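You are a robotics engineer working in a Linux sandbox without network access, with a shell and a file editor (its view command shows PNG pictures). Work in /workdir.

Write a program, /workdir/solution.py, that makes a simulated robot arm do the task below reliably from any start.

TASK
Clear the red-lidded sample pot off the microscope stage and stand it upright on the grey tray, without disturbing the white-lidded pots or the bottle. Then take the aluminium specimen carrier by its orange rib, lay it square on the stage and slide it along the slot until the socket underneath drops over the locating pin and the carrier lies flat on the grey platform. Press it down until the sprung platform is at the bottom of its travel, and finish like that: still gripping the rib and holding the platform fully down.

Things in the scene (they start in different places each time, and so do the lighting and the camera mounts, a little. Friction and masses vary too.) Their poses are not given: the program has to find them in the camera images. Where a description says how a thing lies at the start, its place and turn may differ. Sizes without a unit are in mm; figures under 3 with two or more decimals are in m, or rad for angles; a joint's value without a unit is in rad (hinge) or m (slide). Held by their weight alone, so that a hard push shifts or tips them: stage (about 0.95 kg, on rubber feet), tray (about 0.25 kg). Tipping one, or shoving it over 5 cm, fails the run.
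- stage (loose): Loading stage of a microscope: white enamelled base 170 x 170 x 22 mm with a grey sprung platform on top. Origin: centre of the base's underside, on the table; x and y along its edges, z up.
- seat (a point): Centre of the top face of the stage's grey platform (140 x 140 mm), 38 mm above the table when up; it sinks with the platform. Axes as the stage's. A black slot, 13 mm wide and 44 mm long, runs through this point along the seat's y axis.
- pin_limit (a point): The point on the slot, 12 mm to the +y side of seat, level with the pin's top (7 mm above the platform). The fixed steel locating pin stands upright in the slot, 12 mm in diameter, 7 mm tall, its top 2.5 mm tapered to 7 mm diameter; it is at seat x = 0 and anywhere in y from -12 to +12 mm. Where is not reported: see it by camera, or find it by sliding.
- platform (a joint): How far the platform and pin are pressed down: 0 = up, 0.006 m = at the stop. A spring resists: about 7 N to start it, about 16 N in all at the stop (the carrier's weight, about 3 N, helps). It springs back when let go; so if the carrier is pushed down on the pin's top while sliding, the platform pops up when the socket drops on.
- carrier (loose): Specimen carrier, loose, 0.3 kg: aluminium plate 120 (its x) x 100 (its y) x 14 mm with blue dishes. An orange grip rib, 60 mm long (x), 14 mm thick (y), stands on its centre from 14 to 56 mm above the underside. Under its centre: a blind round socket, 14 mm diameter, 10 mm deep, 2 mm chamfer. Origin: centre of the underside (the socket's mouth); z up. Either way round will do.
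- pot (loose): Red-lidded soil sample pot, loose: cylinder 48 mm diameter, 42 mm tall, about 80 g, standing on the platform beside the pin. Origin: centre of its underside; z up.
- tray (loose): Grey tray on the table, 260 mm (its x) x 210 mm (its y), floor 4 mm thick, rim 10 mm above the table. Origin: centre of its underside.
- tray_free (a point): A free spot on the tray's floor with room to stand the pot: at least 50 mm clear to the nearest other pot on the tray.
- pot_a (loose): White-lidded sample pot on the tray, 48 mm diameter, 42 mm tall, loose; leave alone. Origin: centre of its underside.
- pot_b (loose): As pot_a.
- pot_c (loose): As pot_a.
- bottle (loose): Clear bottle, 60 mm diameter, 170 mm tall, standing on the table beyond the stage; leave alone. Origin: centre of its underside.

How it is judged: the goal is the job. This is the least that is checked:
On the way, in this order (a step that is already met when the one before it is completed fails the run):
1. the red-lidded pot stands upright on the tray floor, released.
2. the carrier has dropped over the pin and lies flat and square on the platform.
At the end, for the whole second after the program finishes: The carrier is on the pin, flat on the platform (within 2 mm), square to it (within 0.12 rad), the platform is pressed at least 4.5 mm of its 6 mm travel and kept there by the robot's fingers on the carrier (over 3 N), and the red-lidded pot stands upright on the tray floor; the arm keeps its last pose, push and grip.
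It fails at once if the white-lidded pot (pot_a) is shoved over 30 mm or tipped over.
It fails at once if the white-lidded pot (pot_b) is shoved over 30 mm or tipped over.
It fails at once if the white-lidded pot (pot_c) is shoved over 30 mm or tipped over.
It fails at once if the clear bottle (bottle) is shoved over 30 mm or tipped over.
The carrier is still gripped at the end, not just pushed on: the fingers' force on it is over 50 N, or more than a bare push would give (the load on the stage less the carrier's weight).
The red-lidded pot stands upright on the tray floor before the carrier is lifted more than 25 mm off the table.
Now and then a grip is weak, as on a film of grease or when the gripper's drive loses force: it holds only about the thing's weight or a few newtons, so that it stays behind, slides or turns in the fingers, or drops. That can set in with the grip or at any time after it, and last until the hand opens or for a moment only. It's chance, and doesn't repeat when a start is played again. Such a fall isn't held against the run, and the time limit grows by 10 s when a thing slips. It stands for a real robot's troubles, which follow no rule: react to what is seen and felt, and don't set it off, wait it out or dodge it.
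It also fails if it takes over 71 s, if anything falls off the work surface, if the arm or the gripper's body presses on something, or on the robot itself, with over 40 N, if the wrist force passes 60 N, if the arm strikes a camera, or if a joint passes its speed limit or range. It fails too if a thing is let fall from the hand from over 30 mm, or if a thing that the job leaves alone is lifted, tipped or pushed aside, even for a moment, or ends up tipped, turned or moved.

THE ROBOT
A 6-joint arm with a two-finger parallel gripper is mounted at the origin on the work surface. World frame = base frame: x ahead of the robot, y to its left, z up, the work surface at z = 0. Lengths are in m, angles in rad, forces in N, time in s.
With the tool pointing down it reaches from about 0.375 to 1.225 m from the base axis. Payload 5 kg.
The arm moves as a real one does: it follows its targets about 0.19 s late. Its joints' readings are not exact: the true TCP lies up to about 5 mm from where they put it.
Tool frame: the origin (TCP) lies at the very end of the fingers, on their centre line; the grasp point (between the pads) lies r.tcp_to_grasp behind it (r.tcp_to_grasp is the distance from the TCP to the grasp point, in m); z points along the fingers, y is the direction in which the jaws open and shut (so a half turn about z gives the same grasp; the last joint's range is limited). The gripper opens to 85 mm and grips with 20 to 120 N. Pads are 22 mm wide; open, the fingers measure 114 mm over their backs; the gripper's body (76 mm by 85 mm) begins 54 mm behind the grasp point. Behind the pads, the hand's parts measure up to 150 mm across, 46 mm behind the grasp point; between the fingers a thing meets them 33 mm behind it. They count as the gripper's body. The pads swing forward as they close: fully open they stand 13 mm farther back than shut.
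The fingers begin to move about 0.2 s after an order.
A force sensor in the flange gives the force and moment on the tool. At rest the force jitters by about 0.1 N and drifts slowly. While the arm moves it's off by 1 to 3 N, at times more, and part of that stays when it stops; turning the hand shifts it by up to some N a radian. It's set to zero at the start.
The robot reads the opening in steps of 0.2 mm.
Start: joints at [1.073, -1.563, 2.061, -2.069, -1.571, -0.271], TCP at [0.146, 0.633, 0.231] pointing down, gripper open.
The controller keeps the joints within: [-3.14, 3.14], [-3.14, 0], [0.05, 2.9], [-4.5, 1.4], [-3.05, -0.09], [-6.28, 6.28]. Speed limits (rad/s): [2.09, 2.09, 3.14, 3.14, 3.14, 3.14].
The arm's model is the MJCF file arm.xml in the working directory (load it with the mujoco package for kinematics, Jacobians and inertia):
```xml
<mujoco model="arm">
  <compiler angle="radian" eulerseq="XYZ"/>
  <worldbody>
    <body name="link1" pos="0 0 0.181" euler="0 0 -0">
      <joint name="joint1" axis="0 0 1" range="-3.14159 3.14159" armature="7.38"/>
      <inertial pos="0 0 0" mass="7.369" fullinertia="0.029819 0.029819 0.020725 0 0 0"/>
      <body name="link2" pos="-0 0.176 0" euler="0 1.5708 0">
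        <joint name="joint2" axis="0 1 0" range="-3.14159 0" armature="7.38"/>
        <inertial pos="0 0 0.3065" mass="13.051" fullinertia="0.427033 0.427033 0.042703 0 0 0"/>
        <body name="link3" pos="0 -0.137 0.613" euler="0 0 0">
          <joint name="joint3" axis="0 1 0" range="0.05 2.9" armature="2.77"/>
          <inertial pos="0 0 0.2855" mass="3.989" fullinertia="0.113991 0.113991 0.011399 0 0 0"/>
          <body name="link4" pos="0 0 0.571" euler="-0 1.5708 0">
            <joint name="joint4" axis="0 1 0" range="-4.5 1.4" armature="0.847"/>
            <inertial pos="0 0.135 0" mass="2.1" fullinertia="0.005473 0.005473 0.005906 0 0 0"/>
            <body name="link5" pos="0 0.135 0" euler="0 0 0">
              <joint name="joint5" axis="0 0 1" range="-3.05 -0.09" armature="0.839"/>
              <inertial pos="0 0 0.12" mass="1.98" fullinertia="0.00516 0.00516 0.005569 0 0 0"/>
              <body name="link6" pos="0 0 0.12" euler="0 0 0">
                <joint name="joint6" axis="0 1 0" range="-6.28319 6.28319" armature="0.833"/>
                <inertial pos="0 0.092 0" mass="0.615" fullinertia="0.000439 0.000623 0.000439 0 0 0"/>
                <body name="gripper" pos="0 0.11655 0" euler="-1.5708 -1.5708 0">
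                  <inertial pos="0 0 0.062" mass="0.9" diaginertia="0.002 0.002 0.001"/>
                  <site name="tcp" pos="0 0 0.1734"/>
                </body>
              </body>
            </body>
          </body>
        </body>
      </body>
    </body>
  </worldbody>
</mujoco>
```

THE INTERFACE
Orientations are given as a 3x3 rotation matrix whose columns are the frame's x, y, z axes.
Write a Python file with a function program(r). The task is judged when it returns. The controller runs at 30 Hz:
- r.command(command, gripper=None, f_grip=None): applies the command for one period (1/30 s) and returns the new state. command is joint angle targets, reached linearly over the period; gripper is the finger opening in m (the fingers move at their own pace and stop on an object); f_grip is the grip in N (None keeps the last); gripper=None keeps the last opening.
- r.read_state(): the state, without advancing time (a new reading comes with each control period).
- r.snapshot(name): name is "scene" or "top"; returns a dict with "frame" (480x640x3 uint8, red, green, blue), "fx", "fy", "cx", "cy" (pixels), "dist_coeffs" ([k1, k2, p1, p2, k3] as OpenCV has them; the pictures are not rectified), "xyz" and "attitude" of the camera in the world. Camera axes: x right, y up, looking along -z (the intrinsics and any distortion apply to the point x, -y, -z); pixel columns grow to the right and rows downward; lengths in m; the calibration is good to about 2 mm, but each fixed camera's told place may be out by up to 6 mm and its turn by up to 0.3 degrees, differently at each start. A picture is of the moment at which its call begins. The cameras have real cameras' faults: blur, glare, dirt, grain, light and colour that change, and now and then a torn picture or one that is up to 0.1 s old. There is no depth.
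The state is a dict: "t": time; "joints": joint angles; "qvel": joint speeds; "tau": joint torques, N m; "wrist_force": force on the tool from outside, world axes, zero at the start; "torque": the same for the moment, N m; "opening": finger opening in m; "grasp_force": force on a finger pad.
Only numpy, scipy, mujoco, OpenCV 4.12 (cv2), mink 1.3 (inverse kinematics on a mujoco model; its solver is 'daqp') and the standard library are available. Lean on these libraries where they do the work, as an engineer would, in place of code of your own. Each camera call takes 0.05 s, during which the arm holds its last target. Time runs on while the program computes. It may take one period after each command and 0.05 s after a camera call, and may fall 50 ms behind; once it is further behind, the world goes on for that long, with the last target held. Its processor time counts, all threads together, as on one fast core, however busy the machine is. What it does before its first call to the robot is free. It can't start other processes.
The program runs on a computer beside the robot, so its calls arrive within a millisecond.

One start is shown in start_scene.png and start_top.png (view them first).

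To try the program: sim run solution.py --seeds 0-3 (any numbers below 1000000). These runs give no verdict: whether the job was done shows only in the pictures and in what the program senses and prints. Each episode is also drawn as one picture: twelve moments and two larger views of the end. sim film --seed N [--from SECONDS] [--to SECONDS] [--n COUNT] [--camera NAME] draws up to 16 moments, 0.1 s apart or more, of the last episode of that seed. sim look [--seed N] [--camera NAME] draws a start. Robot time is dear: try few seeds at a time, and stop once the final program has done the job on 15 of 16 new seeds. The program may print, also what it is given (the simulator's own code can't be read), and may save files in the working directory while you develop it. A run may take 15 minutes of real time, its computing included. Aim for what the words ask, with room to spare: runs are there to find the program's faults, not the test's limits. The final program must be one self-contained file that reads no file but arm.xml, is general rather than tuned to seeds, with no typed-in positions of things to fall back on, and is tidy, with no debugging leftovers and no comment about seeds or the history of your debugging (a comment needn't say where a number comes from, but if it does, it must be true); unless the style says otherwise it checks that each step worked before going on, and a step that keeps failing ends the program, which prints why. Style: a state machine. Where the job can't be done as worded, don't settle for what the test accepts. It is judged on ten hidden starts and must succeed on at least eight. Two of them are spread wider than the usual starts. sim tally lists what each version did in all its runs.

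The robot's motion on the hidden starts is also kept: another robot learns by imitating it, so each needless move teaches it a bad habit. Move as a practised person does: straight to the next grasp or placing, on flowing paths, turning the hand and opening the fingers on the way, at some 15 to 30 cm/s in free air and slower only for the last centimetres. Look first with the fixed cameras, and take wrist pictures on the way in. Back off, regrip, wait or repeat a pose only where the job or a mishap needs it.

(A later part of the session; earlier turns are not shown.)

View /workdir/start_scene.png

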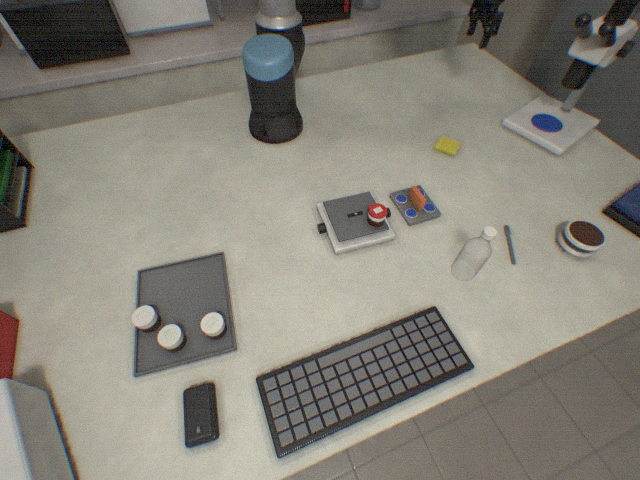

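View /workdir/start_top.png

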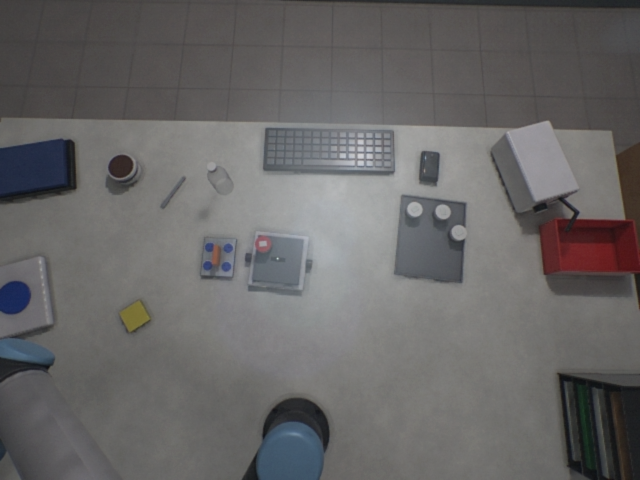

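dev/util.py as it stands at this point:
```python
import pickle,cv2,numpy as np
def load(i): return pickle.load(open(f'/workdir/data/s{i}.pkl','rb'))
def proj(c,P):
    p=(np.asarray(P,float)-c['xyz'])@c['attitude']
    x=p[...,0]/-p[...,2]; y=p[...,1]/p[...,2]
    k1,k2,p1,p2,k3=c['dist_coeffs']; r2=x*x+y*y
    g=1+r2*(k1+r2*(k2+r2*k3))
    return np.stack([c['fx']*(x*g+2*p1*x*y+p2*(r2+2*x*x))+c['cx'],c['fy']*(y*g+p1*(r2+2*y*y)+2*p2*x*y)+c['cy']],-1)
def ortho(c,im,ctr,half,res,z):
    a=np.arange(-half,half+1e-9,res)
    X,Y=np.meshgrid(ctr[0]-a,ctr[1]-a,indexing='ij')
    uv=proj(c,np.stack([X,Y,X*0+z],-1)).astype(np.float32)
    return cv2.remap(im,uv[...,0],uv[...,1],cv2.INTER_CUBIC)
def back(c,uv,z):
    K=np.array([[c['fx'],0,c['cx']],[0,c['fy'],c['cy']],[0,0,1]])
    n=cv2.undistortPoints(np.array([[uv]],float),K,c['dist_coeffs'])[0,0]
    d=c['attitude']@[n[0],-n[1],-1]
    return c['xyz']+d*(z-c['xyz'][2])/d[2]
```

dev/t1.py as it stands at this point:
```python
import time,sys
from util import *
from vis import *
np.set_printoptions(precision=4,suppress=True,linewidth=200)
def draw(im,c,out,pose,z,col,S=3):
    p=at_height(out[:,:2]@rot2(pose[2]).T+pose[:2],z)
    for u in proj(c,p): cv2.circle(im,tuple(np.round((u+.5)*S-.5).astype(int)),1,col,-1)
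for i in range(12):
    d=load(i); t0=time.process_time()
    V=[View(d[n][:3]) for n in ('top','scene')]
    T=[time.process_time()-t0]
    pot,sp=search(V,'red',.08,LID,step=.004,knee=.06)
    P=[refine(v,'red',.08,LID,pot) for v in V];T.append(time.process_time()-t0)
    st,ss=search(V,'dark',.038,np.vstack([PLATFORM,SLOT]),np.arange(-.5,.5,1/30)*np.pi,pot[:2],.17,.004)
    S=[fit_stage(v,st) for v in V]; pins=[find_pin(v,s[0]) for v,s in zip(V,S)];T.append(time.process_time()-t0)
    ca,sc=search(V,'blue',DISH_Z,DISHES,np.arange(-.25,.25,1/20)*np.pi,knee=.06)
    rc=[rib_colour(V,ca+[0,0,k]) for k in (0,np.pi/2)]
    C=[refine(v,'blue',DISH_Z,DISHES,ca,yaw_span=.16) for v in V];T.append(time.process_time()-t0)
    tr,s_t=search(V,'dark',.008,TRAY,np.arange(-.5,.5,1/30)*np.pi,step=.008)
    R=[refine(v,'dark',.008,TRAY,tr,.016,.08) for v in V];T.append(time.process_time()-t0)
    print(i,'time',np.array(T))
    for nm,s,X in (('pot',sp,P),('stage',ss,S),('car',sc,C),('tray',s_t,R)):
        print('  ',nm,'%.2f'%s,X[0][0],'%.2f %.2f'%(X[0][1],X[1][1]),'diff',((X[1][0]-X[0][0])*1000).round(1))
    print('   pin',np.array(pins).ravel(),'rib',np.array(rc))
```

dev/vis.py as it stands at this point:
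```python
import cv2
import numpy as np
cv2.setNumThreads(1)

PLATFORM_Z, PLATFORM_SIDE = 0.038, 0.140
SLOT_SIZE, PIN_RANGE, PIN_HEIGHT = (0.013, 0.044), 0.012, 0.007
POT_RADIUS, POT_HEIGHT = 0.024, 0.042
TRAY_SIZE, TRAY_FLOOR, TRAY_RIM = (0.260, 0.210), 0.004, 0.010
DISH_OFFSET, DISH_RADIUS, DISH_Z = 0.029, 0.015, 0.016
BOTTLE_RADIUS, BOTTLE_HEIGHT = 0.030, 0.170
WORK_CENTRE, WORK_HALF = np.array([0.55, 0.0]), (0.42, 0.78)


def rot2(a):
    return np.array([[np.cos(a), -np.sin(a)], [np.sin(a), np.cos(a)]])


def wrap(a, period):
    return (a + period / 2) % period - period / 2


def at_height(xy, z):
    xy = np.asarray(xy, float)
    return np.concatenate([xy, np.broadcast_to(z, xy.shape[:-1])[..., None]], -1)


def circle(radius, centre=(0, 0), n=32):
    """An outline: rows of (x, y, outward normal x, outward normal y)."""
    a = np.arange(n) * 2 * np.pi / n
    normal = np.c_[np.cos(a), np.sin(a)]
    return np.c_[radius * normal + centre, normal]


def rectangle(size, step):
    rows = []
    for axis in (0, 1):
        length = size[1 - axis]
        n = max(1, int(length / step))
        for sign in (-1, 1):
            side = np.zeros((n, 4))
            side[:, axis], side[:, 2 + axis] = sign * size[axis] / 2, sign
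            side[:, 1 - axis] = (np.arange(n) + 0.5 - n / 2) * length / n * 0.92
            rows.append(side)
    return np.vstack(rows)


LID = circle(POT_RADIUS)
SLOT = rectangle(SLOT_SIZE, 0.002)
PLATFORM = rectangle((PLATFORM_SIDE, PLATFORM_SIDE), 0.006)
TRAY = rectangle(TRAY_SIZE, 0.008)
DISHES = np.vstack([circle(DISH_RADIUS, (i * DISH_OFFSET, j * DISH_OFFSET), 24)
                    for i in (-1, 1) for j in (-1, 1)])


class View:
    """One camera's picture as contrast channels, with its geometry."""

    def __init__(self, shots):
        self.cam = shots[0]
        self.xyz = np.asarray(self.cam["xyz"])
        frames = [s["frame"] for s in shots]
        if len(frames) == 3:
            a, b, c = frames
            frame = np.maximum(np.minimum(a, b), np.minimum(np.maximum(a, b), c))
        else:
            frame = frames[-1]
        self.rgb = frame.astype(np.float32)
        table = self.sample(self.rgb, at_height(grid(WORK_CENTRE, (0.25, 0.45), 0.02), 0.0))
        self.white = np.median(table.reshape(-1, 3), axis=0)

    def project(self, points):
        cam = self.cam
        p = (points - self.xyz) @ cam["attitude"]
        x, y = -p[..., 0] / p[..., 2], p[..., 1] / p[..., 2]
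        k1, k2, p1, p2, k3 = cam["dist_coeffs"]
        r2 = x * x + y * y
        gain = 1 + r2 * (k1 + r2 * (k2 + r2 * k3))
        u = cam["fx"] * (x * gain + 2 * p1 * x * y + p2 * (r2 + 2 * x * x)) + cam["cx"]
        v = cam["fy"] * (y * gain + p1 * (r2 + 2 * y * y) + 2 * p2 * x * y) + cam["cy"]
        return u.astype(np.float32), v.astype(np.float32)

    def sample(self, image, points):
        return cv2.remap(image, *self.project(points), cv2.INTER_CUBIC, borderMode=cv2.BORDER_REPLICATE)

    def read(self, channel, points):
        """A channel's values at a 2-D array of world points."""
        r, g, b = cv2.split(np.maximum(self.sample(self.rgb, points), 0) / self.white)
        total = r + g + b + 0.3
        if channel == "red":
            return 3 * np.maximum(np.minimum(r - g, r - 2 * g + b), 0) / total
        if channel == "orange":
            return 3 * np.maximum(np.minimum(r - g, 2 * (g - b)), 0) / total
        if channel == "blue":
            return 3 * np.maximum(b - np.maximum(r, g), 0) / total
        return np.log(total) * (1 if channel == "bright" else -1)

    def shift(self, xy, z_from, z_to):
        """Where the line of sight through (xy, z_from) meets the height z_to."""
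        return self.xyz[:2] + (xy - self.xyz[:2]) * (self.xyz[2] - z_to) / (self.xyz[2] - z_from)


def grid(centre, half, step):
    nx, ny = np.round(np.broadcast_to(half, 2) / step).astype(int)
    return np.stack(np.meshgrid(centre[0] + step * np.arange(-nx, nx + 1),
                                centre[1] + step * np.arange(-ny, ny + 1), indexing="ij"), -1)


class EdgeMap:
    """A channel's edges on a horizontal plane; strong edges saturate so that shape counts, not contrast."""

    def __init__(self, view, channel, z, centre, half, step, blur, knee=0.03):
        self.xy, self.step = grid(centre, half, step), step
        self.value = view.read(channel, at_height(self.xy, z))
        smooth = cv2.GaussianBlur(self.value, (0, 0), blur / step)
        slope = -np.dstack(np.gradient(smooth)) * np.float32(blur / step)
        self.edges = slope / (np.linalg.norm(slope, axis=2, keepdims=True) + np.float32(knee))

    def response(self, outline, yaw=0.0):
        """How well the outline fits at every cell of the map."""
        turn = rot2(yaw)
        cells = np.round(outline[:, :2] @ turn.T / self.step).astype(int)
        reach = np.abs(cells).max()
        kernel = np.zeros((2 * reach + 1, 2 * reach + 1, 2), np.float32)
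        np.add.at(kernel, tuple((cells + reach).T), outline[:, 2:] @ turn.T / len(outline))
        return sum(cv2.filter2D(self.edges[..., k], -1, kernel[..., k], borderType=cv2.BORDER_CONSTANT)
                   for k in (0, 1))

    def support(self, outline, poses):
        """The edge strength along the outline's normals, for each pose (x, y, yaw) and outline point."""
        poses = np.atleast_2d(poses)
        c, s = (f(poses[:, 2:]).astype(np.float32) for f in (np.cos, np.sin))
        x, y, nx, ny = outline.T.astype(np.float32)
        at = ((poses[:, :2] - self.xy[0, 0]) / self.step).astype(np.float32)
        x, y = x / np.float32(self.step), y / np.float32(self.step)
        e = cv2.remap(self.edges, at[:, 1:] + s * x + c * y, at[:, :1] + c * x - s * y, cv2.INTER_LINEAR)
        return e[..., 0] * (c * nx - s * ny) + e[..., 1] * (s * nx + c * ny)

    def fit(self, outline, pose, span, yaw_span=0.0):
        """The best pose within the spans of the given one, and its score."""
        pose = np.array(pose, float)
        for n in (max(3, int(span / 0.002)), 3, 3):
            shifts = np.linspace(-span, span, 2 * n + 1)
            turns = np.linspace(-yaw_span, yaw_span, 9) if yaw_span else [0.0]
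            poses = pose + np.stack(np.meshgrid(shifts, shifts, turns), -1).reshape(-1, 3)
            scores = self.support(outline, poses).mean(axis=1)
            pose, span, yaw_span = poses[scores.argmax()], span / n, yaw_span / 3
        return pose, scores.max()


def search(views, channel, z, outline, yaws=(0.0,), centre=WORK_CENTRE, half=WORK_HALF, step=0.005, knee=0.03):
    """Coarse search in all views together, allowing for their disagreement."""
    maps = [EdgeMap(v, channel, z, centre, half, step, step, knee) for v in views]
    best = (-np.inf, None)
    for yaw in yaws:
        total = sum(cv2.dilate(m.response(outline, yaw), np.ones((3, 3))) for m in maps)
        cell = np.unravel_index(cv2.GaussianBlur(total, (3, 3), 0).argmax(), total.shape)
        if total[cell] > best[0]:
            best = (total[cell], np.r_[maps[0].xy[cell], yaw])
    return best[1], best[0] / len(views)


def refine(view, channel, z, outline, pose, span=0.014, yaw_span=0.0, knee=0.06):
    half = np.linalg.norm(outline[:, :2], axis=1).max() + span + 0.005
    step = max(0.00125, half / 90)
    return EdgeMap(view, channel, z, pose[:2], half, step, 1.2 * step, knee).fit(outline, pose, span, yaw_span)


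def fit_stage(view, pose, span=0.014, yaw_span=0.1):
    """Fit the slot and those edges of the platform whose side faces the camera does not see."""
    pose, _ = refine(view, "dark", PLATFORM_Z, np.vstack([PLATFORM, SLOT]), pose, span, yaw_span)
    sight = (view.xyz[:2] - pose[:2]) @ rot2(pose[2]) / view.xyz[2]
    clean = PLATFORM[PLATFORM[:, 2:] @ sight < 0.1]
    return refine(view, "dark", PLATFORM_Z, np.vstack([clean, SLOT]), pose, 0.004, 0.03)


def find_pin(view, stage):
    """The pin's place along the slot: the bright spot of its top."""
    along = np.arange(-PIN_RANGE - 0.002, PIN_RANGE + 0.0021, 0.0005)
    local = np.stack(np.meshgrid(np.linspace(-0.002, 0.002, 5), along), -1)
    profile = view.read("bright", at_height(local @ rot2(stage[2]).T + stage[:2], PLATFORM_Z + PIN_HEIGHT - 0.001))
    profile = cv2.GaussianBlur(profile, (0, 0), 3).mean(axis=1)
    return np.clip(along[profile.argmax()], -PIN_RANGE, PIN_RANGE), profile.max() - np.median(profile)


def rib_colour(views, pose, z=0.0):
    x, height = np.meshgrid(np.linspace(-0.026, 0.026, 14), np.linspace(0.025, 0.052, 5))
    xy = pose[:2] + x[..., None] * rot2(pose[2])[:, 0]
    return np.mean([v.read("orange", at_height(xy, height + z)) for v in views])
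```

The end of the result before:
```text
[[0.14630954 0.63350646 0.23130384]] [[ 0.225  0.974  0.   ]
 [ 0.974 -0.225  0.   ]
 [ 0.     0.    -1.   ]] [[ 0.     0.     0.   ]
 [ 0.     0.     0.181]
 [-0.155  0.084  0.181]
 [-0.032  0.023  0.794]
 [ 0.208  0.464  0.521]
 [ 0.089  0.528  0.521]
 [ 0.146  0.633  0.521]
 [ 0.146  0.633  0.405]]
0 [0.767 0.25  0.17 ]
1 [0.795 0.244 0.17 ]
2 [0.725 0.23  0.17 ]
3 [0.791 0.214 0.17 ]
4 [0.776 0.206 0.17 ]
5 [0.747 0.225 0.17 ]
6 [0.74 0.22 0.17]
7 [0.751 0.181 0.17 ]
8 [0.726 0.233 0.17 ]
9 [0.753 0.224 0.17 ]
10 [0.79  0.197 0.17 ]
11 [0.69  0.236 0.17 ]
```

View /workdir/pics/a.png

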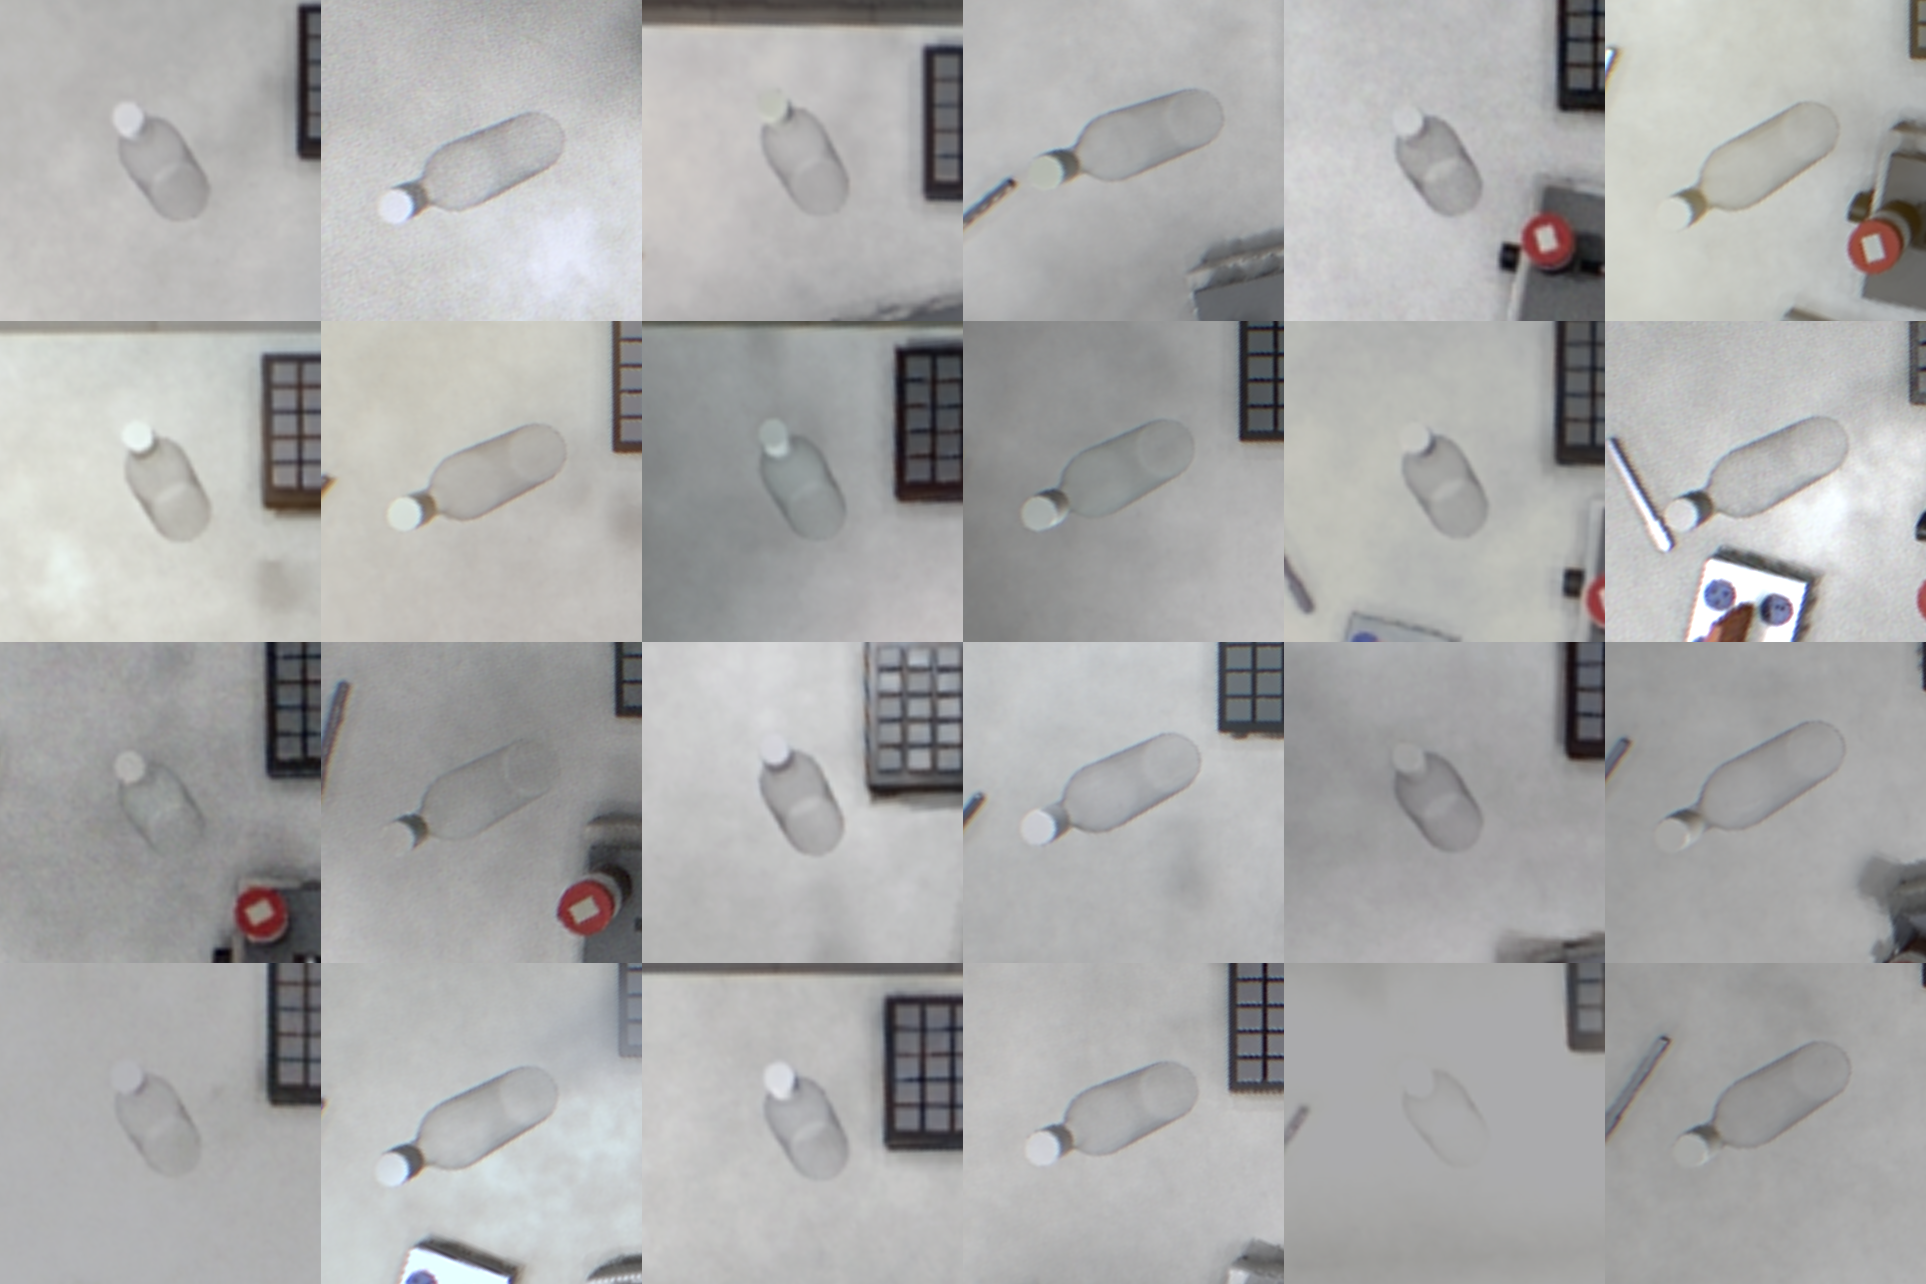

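```bash
cd /workdir/dev; python - <<'E'
s=open('vis.py').read()
s=s.replace("import numpy as np\n","import numpy as np\nfrom scipy import fft\n")
s=s.replace("""        return np.log(total) * (1 if channel == "bright" else -1)""","""        return np.sqrt(total / total.mean()) * (2 if channel == "bright" else -2)""")
a=s.index("    def response(");b=s.index("    def support(")
s=s[:a]+s[b:]
a=s.index("def search(");b=s.index("def refine(")
s=s[:a]+'''def responses(views, channel, z, outline, yaws, centre, half, step, knee):
    """How well the outline fits, in all views together, at each yaw and each cell of a grid."""
    maps = [EdgeMap(v, channel, z, centre, half, step, step, knee) for v in views]
    edges = cv2.GaussianBlur(sum(m.edges for m in maps) / len(maps), (3, 3), 0)
    rows, cols = edges.shape[:2]
    pad = int(np.linalg.norm(outline[:, :2], axis=1).max() / step) + 1
    shape = fft.next_fast_len(rows + pad), fft.next_fast_len(cols + pad)
    spectrum = fft.fft2(edges.view(np.complex64)[..., 0], shape)
    scores = []
    for yaw in yaws:
        point, normal = (np.exp(1j * yaw) * (outline[:, k] + 1j * outline[:, k + 1]) for k in (0, 2))
        kernel = np.zeros(shape, np.complex64)
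        cells = np.round([-point.real / step, -point.imag / step]).astype(int)
        np.add.at(kernel, tuple(cells), normal.conj() / len(outline))
        scores.append(fft.ifft2(spectrum * fft.fft2(kernel)).real[:rows, :cols])
    return maps[0].xy, np.array(scores)


def search(views, channel, z, outline, yaws=(0.0,), centre=WORK_CENTRE, half=WORK_HALF, step=0.005, knee=0.04):
    """The outline's rough pose (x, y, yaw)."""
    xy, scores = responses(views, channel, z, outline, yaws, centre, half, step, knee)
    k, i, j = np.unravel_index(scores.argmax(), scores.shape)
    return np.r_[xy[i, j], yaws[k]]


'''+s[b:]
s+='''

def turns(period, n):
    return (np.arange(n) / n - 0.5) * period


def find_white_pots(views, tray):
    xy, scores = responses(views, "bright", TRAY_FLOOR + POT_HEIGHT, LID, [0.0], tray[:2], 0.18, 0.004, 0.06)
    inside = (np.abs((xy - tray[:2]) @ rot2(tray[2])) < np.array(TRAY_SIZE) / 2 - 0.01).all(axis=-1)
    scores, pots = scores[0] * inside, []
    for _ in range(3):
        pots.append(xy.reshape(-1, 2)[scores.argmax()])
        scores = scores * (np.linalg.norm(xy - pots[-1], axis=-1) > 1.7 * POT_RADIUS)
    return np.array(pots)


def find_bottle(views, centre):
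    """The bottle's place, from its faint silhouette: two upright sides and the near rim of its foot."""
    places = grid(centre, 0.32, 0.008)
    xy = places.reshape(-1, 1, 2) @ [[1], [1j]]
    height = np.r_[np.linspace(0.01, 0.11, 7), np.zeros(3), np.linspace(0.01, 0.11, 7)]
    bearing = np.exp(1j * np.pi * np.r_[np.full(7, -0.5), -0.3, 0, 0.3, np.full(7, 0.5)])
    total = 0
    for view in views:
        edge_map = EdgeMap(view, "dark", 0.055, centre, 0.40, 0.004, 0.004, 0.01)
        eye = view.xyz[0] + 1j * view.xyz[1]
        normal = (eye - xy[:, 0]) / np.abs(eye - xy[:, 0]) * bearing
        point = eye + (xy[:, 0] + BOTTLE_RADIUS * normal - eye) * (view.xyz[2] - 0.055) / (view.xyz[2] - height)
        cell = ((point - edge_map.xy[0, 0] @ [1, 1j]) / edge_map.step).astype(np.complex64)
        e = cv2.remap(edge_map.edges, cell.imag.copy(), cell.real.copy(), cv2.INTER_LINEAR)
        support = e[..., 0] * normal.real + e[..., 1] * normal.imag
        weakest = np.min([part.mean(axis=1) for part in np.split(support, [7, 10], axis=1)], axis=0)
        total = total + cv2.dilate((weakest + support.mean(axis=1)).reshape(places.shape[:2]), np.ones((2, 2)))
    return places.reshape(-1, 2)[total.argmax()], total
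'''
open('vis.py','w').write(s)
E
cat > t1.py <<'E'
import time,sys,glob
from util import *
from vis import *
np.set_printoptions(precision=3,suppress=True,linewidth=200)
for i in range(12):
    d=load(i); t0=time.process_time()
    V=[View(d[n][:3]) for n in ('top','scene')]
    T=[time.process_time()-t0]
    pot=search(V,'red',.08,LID,knee=.06)
    P=[refine(v,'red',.08,LID,pot) for v in V];T.append(time.process_time()-t0)
    st=search(V,'dark',.038,np.vstack([PLATFORM,SLOT]),turns(np.pi,30),pot[:2],.17,.004)
    S=[fit_stage(v,st) for v in V]; pins=[find_pin(v,s[0]) for v,s in zip(V,S)];T.append(time.process_time()-t0)
    ca=search(V,'blue',DISH_Z,DISHES,turns(np.pi/2,8),knee=.06)
    rc=[rib_colour(V,ca+[0,0,k]) for k in (0,np.pi/2)]
    C=[refine(v,'blue',DISH_Z,DISHES,ca,yaw_span=.2) for v in V];T.append(time.process_time()-t0)
    tr=search(V,'dark',.008,TRAY,turns(np.pi,30),step=.008)
    R=[refine(v,'dark',.008,TRAY,tr,.016,.08) for v in V];T.append(time.process_time()-t0)
    W=find_white_pots(V,R[0][0]);T.append(time.process_time()-t0)
    B,tot=find_bottle(V,st[:2]);T.append(time.process_time()-t0)
    print(i,'time',np.array(T))
    for nm,X in (('pot',P),('stage',S),('car',C),('tray',R)):
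        print('  ',nm,X[0][0],'%.2f %.2f'%(X[0][1],X[1][1]),'diff',((X[1][0]-X[0][0])*1000).round(1))
    far=np.linalg.norm(grid(st[:2],.32,.008)-B,axis=-1)>.05
    print('   pin',np.array(pins).ravel(),'rib',np.array(rc),'white',W.ravel(),'bottle',B,tot.max().round(2),tot[far].max().round(2))
E
python t1.py
```

```text
0 time [0.011 0.051 0.143 0.218 0.302 0.309 0.346]
   pot [ 0.696 -0.06   0.   ] 0.69 0.73 diff [-9.1  0.9  0. ]
   stage [ 0.663 -0.102 -0.225] 0.46 0.45 diff [-11.1  -1.6 -21.1]
   car [0.456 0.223 0.213] 0.37 0.40 diff [-13.8   3.1 -11.1]
   tray [ 0.382 -0.401  0.074] 0.62 0.52 diff [-8.2 -3.6  8.9]
   pin [0.003 0.883 0.005 0.927] rib [0.083 0.043] white [ 0.454 -0.405  0.454 -0.337  0.402 -0.461] bottle [ 0.834 -0.272] 2.07 2.02
1 time [0.009 0.041 0.119 0.17  0.229 0.235 0.263]
   pot [0.573 0.185 0.   ] 0.70 0.69 diff [  9.1 -11.6   0. ]
   stage [0.596 0.143 0.228] 0.46 0.42 diff [  8.  -11.6  -2.5]
   car [0.504 0.412 0.141] 0.52 0.41 diff [  8.  -11.1 -22.2]
   tray [ 0.492 -0.359 -0.089] 0.68 0.66 diff [ 12.4 -10.2   0. ]
   pin [0.002 0.777 0.003 0.406] rib [0.266 0.156] white [ 0.576 -0.315  0.568 -0.383  0.516 -0.431] bottle [0.807 0.248] 2.64 1.83
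2 time [0.007 0.029 0.09  0.139 0.194 0.199 0.223]
   pot [0.652 0.134 0.   ] 0.68 0.68 diff [-6.   1.8  0. ]
   stage [ 0.637  0.089 -0.197] 0.52 0.48 diff [-9.2  1.1  0.8]
   car [ 0.477  0.233 -0.337] 0.57 0.41 diff [-6.7 -0.2  5.6]
   tray [ 0.614 -0.289  0.107] 0.65 0.68 diff [-3.8  4.4  2.2]
   pin [-0.004  0.864 -0.003  0.547] rib [0.393 0.146] white [ 0.686 -0.217  0.69  -0.281  0.646 -0.349] bottle [0.73  0.243] 3.17 2.09
3 time [0.005 0.033 0.108 0.17  0.245 0.251 0.28 ]
   pot [ 0.578 -0.01   0.   ] 0.63 0.77 diff [1.8 2.4 0. ]
   stage [ 0.609 -0.058  0.045] 0.53 0.53 diff [-1.1  4.3 32.5]
   car [ 0.409  0.317 -0.157] 0.38 0.41 diff [ 1.8  0.2 -5.6]
   tray [ 0.571 -0.379 -0.051] 0.55 0.60 diff [ 4.4  3.8 -2.2]
   pin [0.01  1.008 0.008 0.749] rib [0.398 0.202] white [ 0.659 -0.315  0.659 -0.395  0.591 -0.443] bottle [0.792 0.214] 3.08 2.41
4 time [0.05  0.078 0.156 0.219 0.293 0.298 0.323]
   pot [ 0.666 -0.041  0.   ] 0.69 0.75 diff [0.  2.4 0. ]
   stage [ 0.649 -0.085 -0.21 ] 0.46 0.53 diff [-1.2  1.6  3.6]
   car [0.461 0.323 0.246] 0.58 0.43 diff [ -3.3   4.2 -16.7]
   tray [ 0.469 -0.316  0.111] 0.68 0.47 diff [1.8 0.2 2.2]
   pin [0.008 0.709 0.008 0.993] rib [0.402 0.24 ] white [ 0.557 -0.32   0.549 -0.252  0.493 -0.384] bottle [0.785 0.212] 2.64 2.27
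5 time [0.005 0.034 0.113 0.178 0.234 0.241 0.265]
   pot [0.639 0.068 0.   ] 0.68 0.74 diff [ 2.2 -0.4  0. ]
   stage [ 0.664  0.019 -0.107] 0.48 0.50 diff [ 1.   0.1 14.7]
   car [ 0.575  0.3   -0.263] 0.45 0.45 diff [-0.9  0.2 11.1]
   tray [ 0.454 -0.228 -0.031] 0.66 0.64 diff [ 4.9 -4.2  6.7]
   pin [-0.008  1.006 -0.008  1.205] rib [0.248 0.132] white [ 0.53  -0.236  0.538 -0.168  0.482 -0.3  ] bottle [0.752 0.234] 2.95 1.95
6 time [0.005 0.026 0.09  0.152 0.213 0.218 0.24 ]
   pot [0.64  0.127 0.   ] 0.72 0.74 diff [4.4 1.6 0. ]
   stage [ 0.604  0.082 -0.033] 0.44 0.49 diff [  2.4   1.9 -32.8]
   car [ 0.411  0.283 -0.083] 0.58 0.49 diff [3.6 2.2 0. ]
   tray [ 0.55  -0.254 -0.107] 0.66 0.57 diff [5.8 2.9 0. ]
   pin [0.003 1.    0.004 0.737] rib [0.388 0.204] white [ 0.622 -0.282  0.63  -0.194  0.562 -0.326] bottle [0.64 0.13] 2.16 2.16
7 time [0.004 0.027 0.089 0.135 0.196 0.203 0.232]
   pot [0.58  0.004 0.   ] 0.69 0.78 diff [2.2 2.9 0. ]
   stage [ 0.588 -0.048 -0.131] 0.52 0.52 diff [-2.1  4.4 -1.4]
   car [ 0.427  0.203 -0.072] 0.59 0.55 diff [ -0.4   4.2 -16.7]
   tray [ 0.39  -0.321  0.116] 0.69 0.68 diff [1.1 4.  0. ]
   pin [0.009 0.847 0.008 0.52 ] rib [0.397 0.18 ] white [ 0.47  -0.245  0.466 -0.321  0.418 -0.385] bottle [0.764 0.193] 3.0 2.53
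8 time [0.007 0.03  0.084 0.128 0.187 0.192 0.214]
   pot [0.549 0.12  0.   ] 0.72 0.78 diff [ 8.7 -3.6  0. ]
   stage [0.53  0.07  0.143] 0.38 0.53 diff [ 6.4 -1.8 -7.8]
   car [ 0.376  0.31  -0.091] 0.55 0.44 diff [  9.6  -4.2 -11.1]
   tray [ 0.505 -0.352 -0.062] 0.62 0.58 diff [10.9  2.2 -2.2]
   pin [-0.012  1.102 -0.012  1.125] rib [0.498 0.253] white [ 0.593 -0.296  0.581 -0.376  0.517 -0.424] bottle [0.742 0.244] 2.94 1.85
9 time [0.004 0.026 0.081 0.126 0.177 0.182 0.204]
   pot [0.524 0.122 0.   ] 0.64 0.69 diff [-8.7  1.1  0. ]
   stage [0.515 0.09  0.125] 0.31 0.29 diff [-11.    2.7 -13.6]
   car [ 0.544  0.311 -0.32 ] 0.49 0.42 diff [-12.9   4.    5.6]
   tray [ 0.585 -0.348 -0.051] 0.61 0.62 diff [-5.1 -0.9  8.9]
   pin [0.007 0.178 0.004 0.346] rib [0.204 0.114] white [ 0.669 -0.292  0.665 -0.352  0.605 -0.412] bottle [0.76  0.233] 2.78 2.24
10 time [0.006 0.033 0.098 0.142 0.194 0.199 0.221]
   pot [0.543 0.105 0.   ] 0.68 0.39 diff [4.  4.4 0. ]
   stage [ 0.534  0.064 -0.18 ] 0.49 0.37 diff [-0.2  2.5 21.7]
   car [0.517 0.377 0.185] 0.55 0.42 diff [  2.    6.  -16.7]
   tray [ 0.487 -0.344 -0.089] 0.64 0.58 diff [6.7 2.  0. ]
   pin [-0.004  0.933  0.     0.536] rib [0.267 0.129] white [ 0.579 -0.296  0.571 -0.368  0.499 -0.412] bottle [0.797 0.206] 3.08 1.78
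11 time [0.004 0.025 0.078 0.121 0.177 0.182 0.204]
   pot [ 0.55  -0.028  0.   ] 0.59 0.77 diff [ 4.2 -4.2  0. ]
   stage [ 0.563 -0.081 -0.238] 0.38 0.50 diff [ 1.8 -3.2  5.8]
   car [0.367 0.374 0.348] 0.49 0.43 diff [  4.2  -4.9 -11.1]
   tray [ 0.416 -0.422  0.038] 0.58 0.55 diff [ 3.8 -1.8  4.4]
   pin [0.009 0.63  0.008 1.167] rib [0.347 0.24 ] white [ 0.492 -0.354  0.488 -0.434  0.44  -0.494] bottle [ 0.686 -0.394] 2.09 2.03
```

```bash
cd /workdir/dev; python - <<'E'
s=open('vis.py').read()
a=s.index("def find_bottle(")
s=s[:a]+'''def find_bottle(views, centre):
    """The bottle's place, from its faint silhouette: two upright sides and the near rim of its foot."""
    places = grid(centre, 0.36, 0.008)
    xy = places.reshape(-1, 2) @ [[1], [1j]]
    height = np.r_[np.linspace(0.01, 0.11, 7), np.zeros(3), np.linspace(0.01, 0.11, 7)]
    bearing = np.exp(1j * np.pi * np.r_[np.full(7, -0.5), -0.3, 0, 0.3, np.full(7, 0.5)])
    total = 0
    for view in views:
        edge_map = EdgeMap(view, "dark", 0.055, centre, 0.44, 0.004, 0.004, 0.01)
        contrast = cv2.morphologyEx(cv2.blur(edge_map.value, (3, 3)), cv2.MORPH_GRADIENT, np.ones((5, 5)))
        faint = edge_map.edges * (contrast < 0.35)[..., None]
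        eye = view.xyz[:2] @ [1, 1j]
        normal = (eye - xy) / np.abs(eye - xy) * bearing
        point = eye + (xy + BOTTLE_RADIUS * normal - eye) * (view.xyz[2] - 0.055) / (view.xyz[2] - height)
        cell = ((point - edge_map.xy[0, 0] @ [1, 1j]) / edge_map.step).astype(np.complex64)
        e = cv2.remap(faint, cell.imag.copy(), cell.real.copy(), cv2.INTER_LINEAR)
        support = e[..., 0] * normal.real + e[..., 1] * normal.imag
        weakest = np.min([part.mean(axis=1) for part in np.split(support, [7, 10], axis=1)], axis=0)
        total = total + (weakest + support.mean(axis=1)).reshape(places.shape[:2])
    return places.reshape(-1, 2)[total.argmax()], total
'''
open('vis.py','w').write(s)
s=open('t1.py').read()
s=s.replace("    st=search","    mid=(P[0][0]+P[1][0])/2\n    for v,p in zip(V,P): v.xyz=v.xyz+np.r_[(mid-p[0])[:2],0]\n    st=search").replace("st[:2],.32","st[:2],.36")
open('t1.py','w').write(s)
E
python t1.py | grep -E "stage|pin|car"
```

```text
   stage [ 0.658 -0.101 -0.228] 0.46 0.45 diff [ -1.9  -2.4 -18.6]
   car [0.452 0.224 0.213] 0.37 0.40 diff [ -4.4   2.2 -11.1]
   pin [0.003 0.901 0.005 0.929] rib [0.095 0.037] white [ 0.449 -0.404  0.453 -0.336  0.401 -0.46 ] bottle [0.762 0.256] 2.74 1.2
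   stage [0.6   0.139 0.221] 0.47 0.42 diff [-0.7 -1.9  4.2]
   car [0.509 0.406 0.135] 0.52 0.41 diff [ -1.1   0.7 -16.7]
   pin [0.001 0.8   0.003 0.415] rib [0.283 0.168] white [ 0.58  -0.317  0.572 -0.385  0.516 -0.433] bottle [0.811 0.24 ] 2.62 1.5
   stage [ 0.634  0.09  -0.193] 0.52 0.48 diff [-3.1 -0.7 -1.4]
   car [ 0.474  0.234 -0.337] 0.57 0.41 diff [-0.9 -2.2  5.6]
   pin [-0.004  0.866 -0.003  0.553] rib [0.401 0.146] white [ 0.687 -0.216  0.691 -0.28   0.647 -0.348] bottle [0.722 0.243] 3.15 1.26
   stage [ 0.609 -0.056  0.048] 0.53 0.53 diff [-2.9  2.  29.7]
   car [ 0.41   0.318 -0.157] 0.38 0.41 diff [  0.2  -2.  -11.1]
   pin [0.01  1.007 0.007 0.751] rib [0.409 0.201] white [ 0.66  -0.314  0.66  -0.398  0.592 -0.442] bottle [0.792 0.214] 3.1 1.38
   stage [ 0.649 -0.084 -0.21 ] 0.46 0.53 diff [-1.3 -0.5  3.9]
   car [0.461 0.325 0.246] 0.58 0.43 diff [ -3.6   1.8 -11.1]
   pin [0.008 0.7   0.008 1.001] rib [0.406 0.239] white [ 0.557 -0.319  0.549 -0.255  0.493 -0.383] bottle [0.785 0.212] 2.48 1.17
   stage [ 0.665  0.019 -0.107] 0.48 0.50 diff [-1.5  0.4 20.3]
   car [ 0.576  0.3   -0.263] 0.45 0.45 diff [-3.1  0.9  5.6]
   pin [-0.008  1.    -0.008  1.212] rib [0.244 0.131] white [ 0.531 -0.237  0.535 -0.165  0.479 -0.301] bottle [0.752 0.226] 2.76 1.12
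   stage [ 0.606  0.083 -0.031] 0.44 0.49 diff [ -1.9   0.3 -34.2]
   car [ 0.414  0.283 -0.085] 0.58 0.49 diff [-1.1  1.1  0. ]
   pin [0.004 1.014 0.004 0.722] rib [0.397 0.208] white [ 0.62  -0.282  0.632 -0.194  0.564 -0.326] bottle [0.744 0.226] 2.18 1.11
   stage [ 0.589 -0.046 -0.127] 0.52 0.52 diff [-4.2  1.5 -5.3]
   car [ 0.428  0.205 -0.078] 0.59 0.55 diff [ -2.7   1.3 -11.1]
   pin [0.009 0.836 0.008 0.524] rib [0.414 0.183] white [ 0.471 -0.248  0.467 -0.324  0.419 -0.384] bottle [0.764 0.185] 2.88 1.22
   stage [0.534 0.069 0.144] 0.38 0.53 diff [-2.1  1.8 -7.2]
   car [ 0.38   0.309 -0.091] 0.55 0.44 diff [  1.3  -0.7 -11.1]
   pin [-0.012  1.131 -0.012  1.119] rib [0.503 0.26 ] white [ 0.593 -0.298  0.577 -0.374  0.517 -0.422] bottle [0.742 0.244] 2.21 1.23
   stage [0.513 0.07  0.14 ] 0.40 0.44 diff [-2.3  2.1 -0.8]
   car [ 0.54   0.312 -0.315] 0.49 0.42 diff [-4.   3.1  0. ]
   pin [-0.007  0.813 -0.009  0.733] rib [0.224 0.116] white [ 0.664 -0.355  0.664 -0.291  0.604 -0.411] bottle [0.752 0.229] 2.06 1.47
   stage [ 0.536  0.066 -0.179] 0.49 0.37 diff [-3.9 -1.6 20. ]
   car [0.519 0.379 0.191] 0.55 0.42 diff [ -2.2   1.6 -22.2]
   pin [-0.004  0.956  0.     0.522] rib [0.27  0.134] white [ 0.577 -0.298  0.573 -0.366  0.497 -0.414] bottle [0.797 0.198] 2.78 1.34
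   stage [ 0.565 -0.084 -0.238] 0.38 0.50 diff [-2.5  1.3  7.8]
   car [0.37  0.372 0.348] 0.49 0.43 diff [ -0.2  -0.9 -11.1]
   pin [0.009 0.62  0.008 1.169] rib [0.361 0.246] white [ 0.49  -0.436  0.49  -0.352  0.438 -0.492] bottle [0.702 0.238] 2.14 1.0
```

```bash
cd /workdir/dev; cat > exp1_body.py <<'E'

import mink, mujoco
DT=1/30
def tool_frame(yaw):
    c,s=np.cos(yaw),np.sin(yaw)
    return np.array([[c,s,0],[s,-c,0],[0,0,-1.0]])

def bezier(a,b,c,n):
    t=np.linspace(0,1,n)[:,None]
    return (1-t)**2*np.asarray(a)+2*t*(1-t)*np.asarray(b)+t**2*np.asarray(c)

def arch(start,goal,rise,height,drop):
    L=np.linalg.norm(goal[:2]-start[:2]); w=min(0.12,L/2)
    h0=max(height,start[2]); 
    k=(height-h0)/max(L,1e-6)
    up=bezier((0,start[2]+rise),(0,h0),(w,h0+k*w),25)
    down=bezier((L-w,height-k*w),(L,height),(L,goal[2]+drop),25)
    prof=np.vstack([(0,start[2]),up,down,(L,goal[2])])
    return np.c_[start[:2]+prof[:,:1]/max(L,1e-9)*(goal[:2]-start[:2]),prof[:,1]]

def timed(path,speed,v0,v1,acc=0.7):
    s=np.r_[0,np.cumsum(np.linalg.norm(np.diff(path,axis=0),axis=1))]
    u=np.linspace(0,s[-1],max(5,int(s[-1]/0.002)))
    p=np.c_[tuple(np.interp(u,s,c) for c in path.T)]
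    ds=u[1]
    from scipy.ndimage import gaussian_filter1d
    bend=np.linalg.norm(gaussian_filter1d(np.gradient(np.gradient(p,ds,axis=0),ds,axis=0),3,axis=0),axis=1)
    v=np.minimum(speed,np.sqrt(1.2/(bend+1e-6))); v[0],v[-1]=v0,v1
    for i in range(1,len(v)): v[i]=min(v[i],np.sqrt(v[i-1]**2+2*acc*ds))
    for i in range(len(v)-2,-1,-1): v[i]=min(v[i],np.sqrt(v[i+1]**2+acc*ds))
    t=np.r_[0,np.cumsum(2*ds/(v[1:]+v[:-1]))]
    n=int(np.ceil(t[-1]/DT))
    at=np.interp(np.arange(1,n+1)*t[-1]/n,t,u)
    return np.c_[tuple(np.interp(at,u,c) for c in p.T)]

model=mujoco.MjModel.from_xml_path('arm.xml')
class Arm:
    def __init__(s,r):
        s.r=r; s.cfg=mink.Configuration(model); s.task=mink.FrameTask('tcp','site',1.0,0.5); s.d=mujoco.MjData(model)
        s.state=r.read_state(); s.cfg.update(s.state['joints']); s.goal=s.tcp(); R=s.d.site_xmat[0].reshape(3,3); s.yaw=np.arctan2(R[1,0],R[0,0])
    def tcp(s):
        s.d.qpos[:]=s.state['joints']; mujoco.mj_kinematics(model,s.d); return s.d.site_xpos[0].copy()
    def step(s,p=None,yaw=None,**k):
        if p is not None: s.goal=np.array(p)
        if yaw is not None: s.yaw=yaw
        s.task.set_target(mink.SE3.from_rotation_and_translation(mink.SO3.from_matrix(tool_frame(s.yaw)),s.goal))
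        for _ in range(2): s.cfg.integrate_inplace(mink.solve_ik(s.cfg,[s.task],1.0,'daqp',1e-8),1.0)
        s.state=s.r.command(s.cfg.q,**k)
    def go(s,path,yaw,speed=.28,v1=0,**k):
        P=timed(path,speed,0,v1); y0=s.yaw
        for i,p in enumerate(P):
            f=min(1,(i+1)/(0.8*len(P))); s.step(p,y0+(yaw-y0)*f*f*(3-2*f),**k)
    def wait(s,T,**k):
        for _ in range(int(T/DT)): s.step(**k)
    def F(s): return s.state['wrist_force']

def program(r):
    a=Arm(r)
    sh={n:[] for n in ('top','scene')}
    for i in range(3):
        for n in sh: sh[n].append(r.snapshot(n))
    V=[View(sh[n]) for n in sh]
    pot=search(V,'red',.08,LID,knee=.06)
    P=[refine(v,'red',.08,LID,pot)[0] for v in V]; pot=(P[0]+P[1])/2
    sc_shift=np.r_[(pot-P[1])[:2],0]
    for v,p in zip(V,P): v.xyz=v.xyz+np.r_[(pot-p)[:2],0]
    st=search(V,'dark',.038,np.vstack([PLATFORM,SLOT]),turns(np.pi,30),pot[:2],.17,.004)
    S=[fit_stage(v,st)[0] for v in V]; pin=np.mean([find_pin(v,s)[0] for v,s in zip(V,S)])
    ca=search(V,'blue',DISH_Z,DISHES,turns(np.pi/2,8),knee=.06)
    ca=np.mean([refine(v,'blue',DISH_Z,DISHES,ca,yaw_span=.2)[0] for v in V],0)
    tr=search(V,'dark',.008,TRAY,turns(np.pi,30),step=.008)
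    spot=tr[:2]+rot2(tr[2])@[-.05,.03]
    def look(n='scene'):
        v=View([r.snapshot(n)]); v.xyz=v.xyz+sc_shift; return v
    def mark(x,*k): print('%.2f'%a.state['t'],x,(a.tcp()*1000).round(1),a.F().round(1),a.state['opening'],round(a.state['grasp_force'],1),*k)
    a.go(arch(a.goal,np.r_[pot[:2],.052],0,.13,.035),0.)
    a.wait(1.0,gripper=0,f_grip=30); mark('pot gripped'); look()
    a.go(arch(a.goal,np.r_[spot,.024],.015,.10,.035),0.,v1=.015)
    for i in range(90):
        a.step(a.goal-[0,0,.015*DT])
        if i==5: F0=a.F()
        if i>5 and a.F()[2]-F0[2]>3: break
    mark('pot down',a.goal); a.step(a.tcp()); a.wait(.7,gripper=.075); mark('open')
    a.go(arch(a.goal,np.r_[ca[:2],.022],.035,.10,.04),ca[2])
    a.wait(1.3,gripper=0,f_grip=80); mark('car gripped')
    v=look(); c,sc=refine(v,'blue',DISH_Z,DISHES,ca,yaw_span=.1); s2,ss=fit_stage(v,S[1],.006,.04)
    off=c[:2]-a.tcp()[:2]; mark('look',ca,c,sc,off,'stage',S[1],s2,ss,pin,find_pin(v,s2))
    yaw=(S[0][2]+s2[2])/2; ax=rot2(yaw)[:,1]; pinxy=s2[:2]+ax*pin
    a.go(arch(a.goal,np.r_[pinxy+ax*.012-off,.022+.045+.006],.035,.105,.01),yaw,v1=.015)
    for i in range(90):
        a.step(a.goal-[0,0,.015*DT])
        if i==5: F0=a.F()
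        if i>5 and a.F()[2]-F0[2]>4: break
    mark('touch',a.goal,F0); z=a.tcp()[2]; a.step(np.r_[a.goal[:2],z-.0015]); a.wait(.5); mark('settled')
    look('top');v=look(); c,sc=refine(v,'blue',DISH_Z+a.tcp()[2]-.022,DISHES,np.r_[a.tcp()[:2]+off,yaw],yaw_span=.1)
    off=c[:2]-a.tcp()[:2]; mark('look',c,sc,off)
    p0=a.goal.copy(); d=pinxy-off-p0[:2]; L=np.linalg.norm(d); d/=L
    for i in range(int((L+.006)/.012/DT)):
        a.step(a.goal+np.r_[d,0]*.012*DT)
        if a.F()[2]-F0[2]<4: break
    mark('drop',pinxy-off); a.wait(.5); mark('settled')
    for i in range(120):
        a.step(a.goal-[0,0,.008*DT])
        if a.F()[2]-F0[2]>19: break
    mark('bottom'); a.wait(1); mark('end'); look()
E
cat > logwrap.py <<'E'

import pickle as _pk
_inner=program
class _Proxy:
    def __init__(s,r): s.r=r; s.log=[]; s.shots=[]; s.tcp_to_grasp=r.tcp_to_grasp; s.t=0; s.MotionError=r.MotionError
    def command(s,q,gripper=None,f_grip=None):
        st=s.r.command(q,gripper=gripper,f_grip=f_grip); s.t=st['t']; s.log.append((np.array(q),gripper,st)); return st
    def read_state(s): return s.r.read_state()
    def snapshot(s,n):
        x=s.r.snapshot(n); s.shots.append((n,s.t,x)); return x
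def program(r):
    p=_Proxy(r)
    try: _inner(p)
    finally:
        k='%05d'%int(abs([x for n,t,x in p.shots if n=='top'][0]['xyz'][0])*1e5)
        print('saved',k)
        _pk.dump((p.log,p.shots),open(f'data/log{k}.pkl','wb'))
E
cat > plot.py <<'E'
import sys,pickle,numpy as np,mujoco,cv2
m=mujoco.MjModel.from_xml_path('/workdir/arm.xml');d=mujoco.MjData(m)
def fk(q):
    d.qpos[:]=q;mujoco.mj_kinematics(m,d);return d.site_xpos[0].copy()*1000
def get(k): return pickle.load(open(f'/workdir/data/log{k}.pkl','rb'))
if __name__=='__main__':
    np.set_printoptions(precision=1,suppress=True,linewidth=200,formatter={'float':'{:7.1f}'.format})
    log,sh=get(sys.argv[1]); a,b=float(sys.argv[2]),float(sys.argv[3]); n=int(sys.argv[4]) if len(sys.argv)>4 else 1
    for q,g,s in log[::n]:
        if a<=s['t']<=b: print('%.2f'%s['t'],fk(q),fk(s['joints']),s['wrist_force'],'%5.2f %5.2f %5.2f'%tuple(s['torque']),'%.1f %.1f'%(s['opening']*1000,s['grasp_force']))
E
cat vis.py exp1_body.py logwrap.py > exp1.py; cd ..; sim run dev/exp1.py --seeds 0-1
```

```text
seed 0: ran (22.7 s, 0.18 s of it while the program computed)
  peaks (forces smoothed over 0.04 s; joint_speed as a share of its limit): {'wrist_N': 39.64, 'joint_speed': 0.35}
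  printed:
    5.48 pot gripped [691.9 -59.4  52.2] [ 3.4 -5.2  3.6] 0.047068 34.8
    8.80 pot down [ 321.2 -375.4   17.2] [ 3.1  0.4 21.2] 0.047068 36.5 [ 0.32113805 -0.37539077  0.0145    ]
    9.53 open [ 321.2 -375.4   17.2] [ 4.6 -5.6 -0.1] 0.074948 0.0
    14.10 car gripped [449.6 224.8  22.2] [ 4.  -4.5  4.7] 0.01312 78.1
    14.10 look [449.6 224.8  22.2] [ 4.  -4.5  4.7] 0.01312 78.1 [0.44933333 0.22477778 0.20746065] [0.44666667 0.23011111 0.19357176] 0.3390911 [-0.00295573  0.00528863] stage [ 0.656      -0.10385185 -0.24666173] [ 0.6557037  -0.10392593 -0.23027284] 0.45158622 0.0035000000000000153 (np.float64(0.004500000000000016), np.float32(0.9447541))
    16.88 touch [661.9 -94.   68. ] [ 4.5 -6.6  1.7] 0.01312 78.5 [ 0.66216156 -0.09411538  0.0655    ] [ 4.42996794 -6.58414082 -2.97322365]
    17.42 settled [662.4 -94.2  66.8] [ 2.9 -6.3  5.7] 0.01312 79.1
    17.42 look [662.4 -94.2  66.8] [ 2.9 -6.3  5.7] 0.01312 79.1 [ 0.66318145 -0.09579374 -0.22513395] 0.42754373 [ 0.00082205 -0.00160026]
    18.12 drop [658.4 -97.3  66.8] [ 5.2 -8.2 -0.8] 0.01312 78.3 [ 0.65567246 -0.09891618]
    18.62 settled [656.3 -98.4  66.4] [ 5.4 -7.7 -1.9] 0.01312 78.1
    20.35 bottom [657.  -98.8  54.8] [-1.6 -6.8 21.8] 0.01312 81.3
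    21.35 end [657.8 -99.   54.6] [-5.8 -4.1 38. ] 0.01312 83.8
    saved 31496
seed 1: ran (22.33 s, 0.12 s of it while the program computed)
  peaks (forces smoothed over 0.04 s; joint_speed as a share of its limit): {'wrist_N': 45.79, 'joint_speed': 0.29}
  printed:
    4.52 pot gripped [577.5 179.2  52.2] [-6.2  0.9  4.4] 0.047068 34.8
    7.93 pot down [ 447.4 -332.9   17.7] [-7.8  5.  15.6] 0.047068 35.9 [ 0.44740976 -0.33293792  0.015     ]
    8.67 open [ 447.4 -332.9   17.7] [-4.9  0.5  0.4] 0.074948 0.0
    13.67 car gripped [508.4 406.1  22.2] [-4.5 -0.6  4.8] 0.01312 78.2
    13.67 look [508.4 406.1  22.2] [-4.5 -0.6  4.8] 0.01312 78.2 [0.50811111 0.406      0.1269051 ] [0.50744444 0.40911111 0.12968287] 0.39686915 [-0.00091069  0.00299407] stage [0.59888889 0.13648148 0.22527284] [0.59933333 0.13766667 0.2233284 ] 0.4767463 0.0027500000000000146 (np.float64(0.0025000000000000144), np.float32(0.4233799))
    16.08 touch [596.7 149.1  67.5] [-6.   0.   3.7] 0.01312 78.9 [0.5969373  0.14904716 0.065     ] [-4.39326998  0.53513492 -3.72444353]
    16.62 settled [597.1 149.   66.2] [-6.1  0.2  5.7] 0.01312 79.1
    16.62 look [597.1 149.   66.2] [-6.1  0.2  5.7] 0.01312 79.1 [0.59596566 0.15382086 0.22055062] 0.40994096 [-0.00113292  0.00477184]
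    17.78 drop [599.5 138.6  66.2] [-2.7 -1.2 -0.4] 0.01312 78.4 [0.59984974 0.13557483]
    18.28 settled [599.4 136.6  65.7] [-4.   0.1 -3.1] 0.01312 78.0
    19.98 bottom [600.2 136.4  54.3] [-11.8  -2.1  21.8] 0.01312 81.5
    20.98 end [601.  136.4  54.1] [-20.2  -2.4  43. ] 0.01312 85.0
    saved 29746
seed 0 drawn, picture: /workdir/pics/film_16_0.png
seed 1 drawn, picture: /workdir/pics/film_16_1.png
2 run
```

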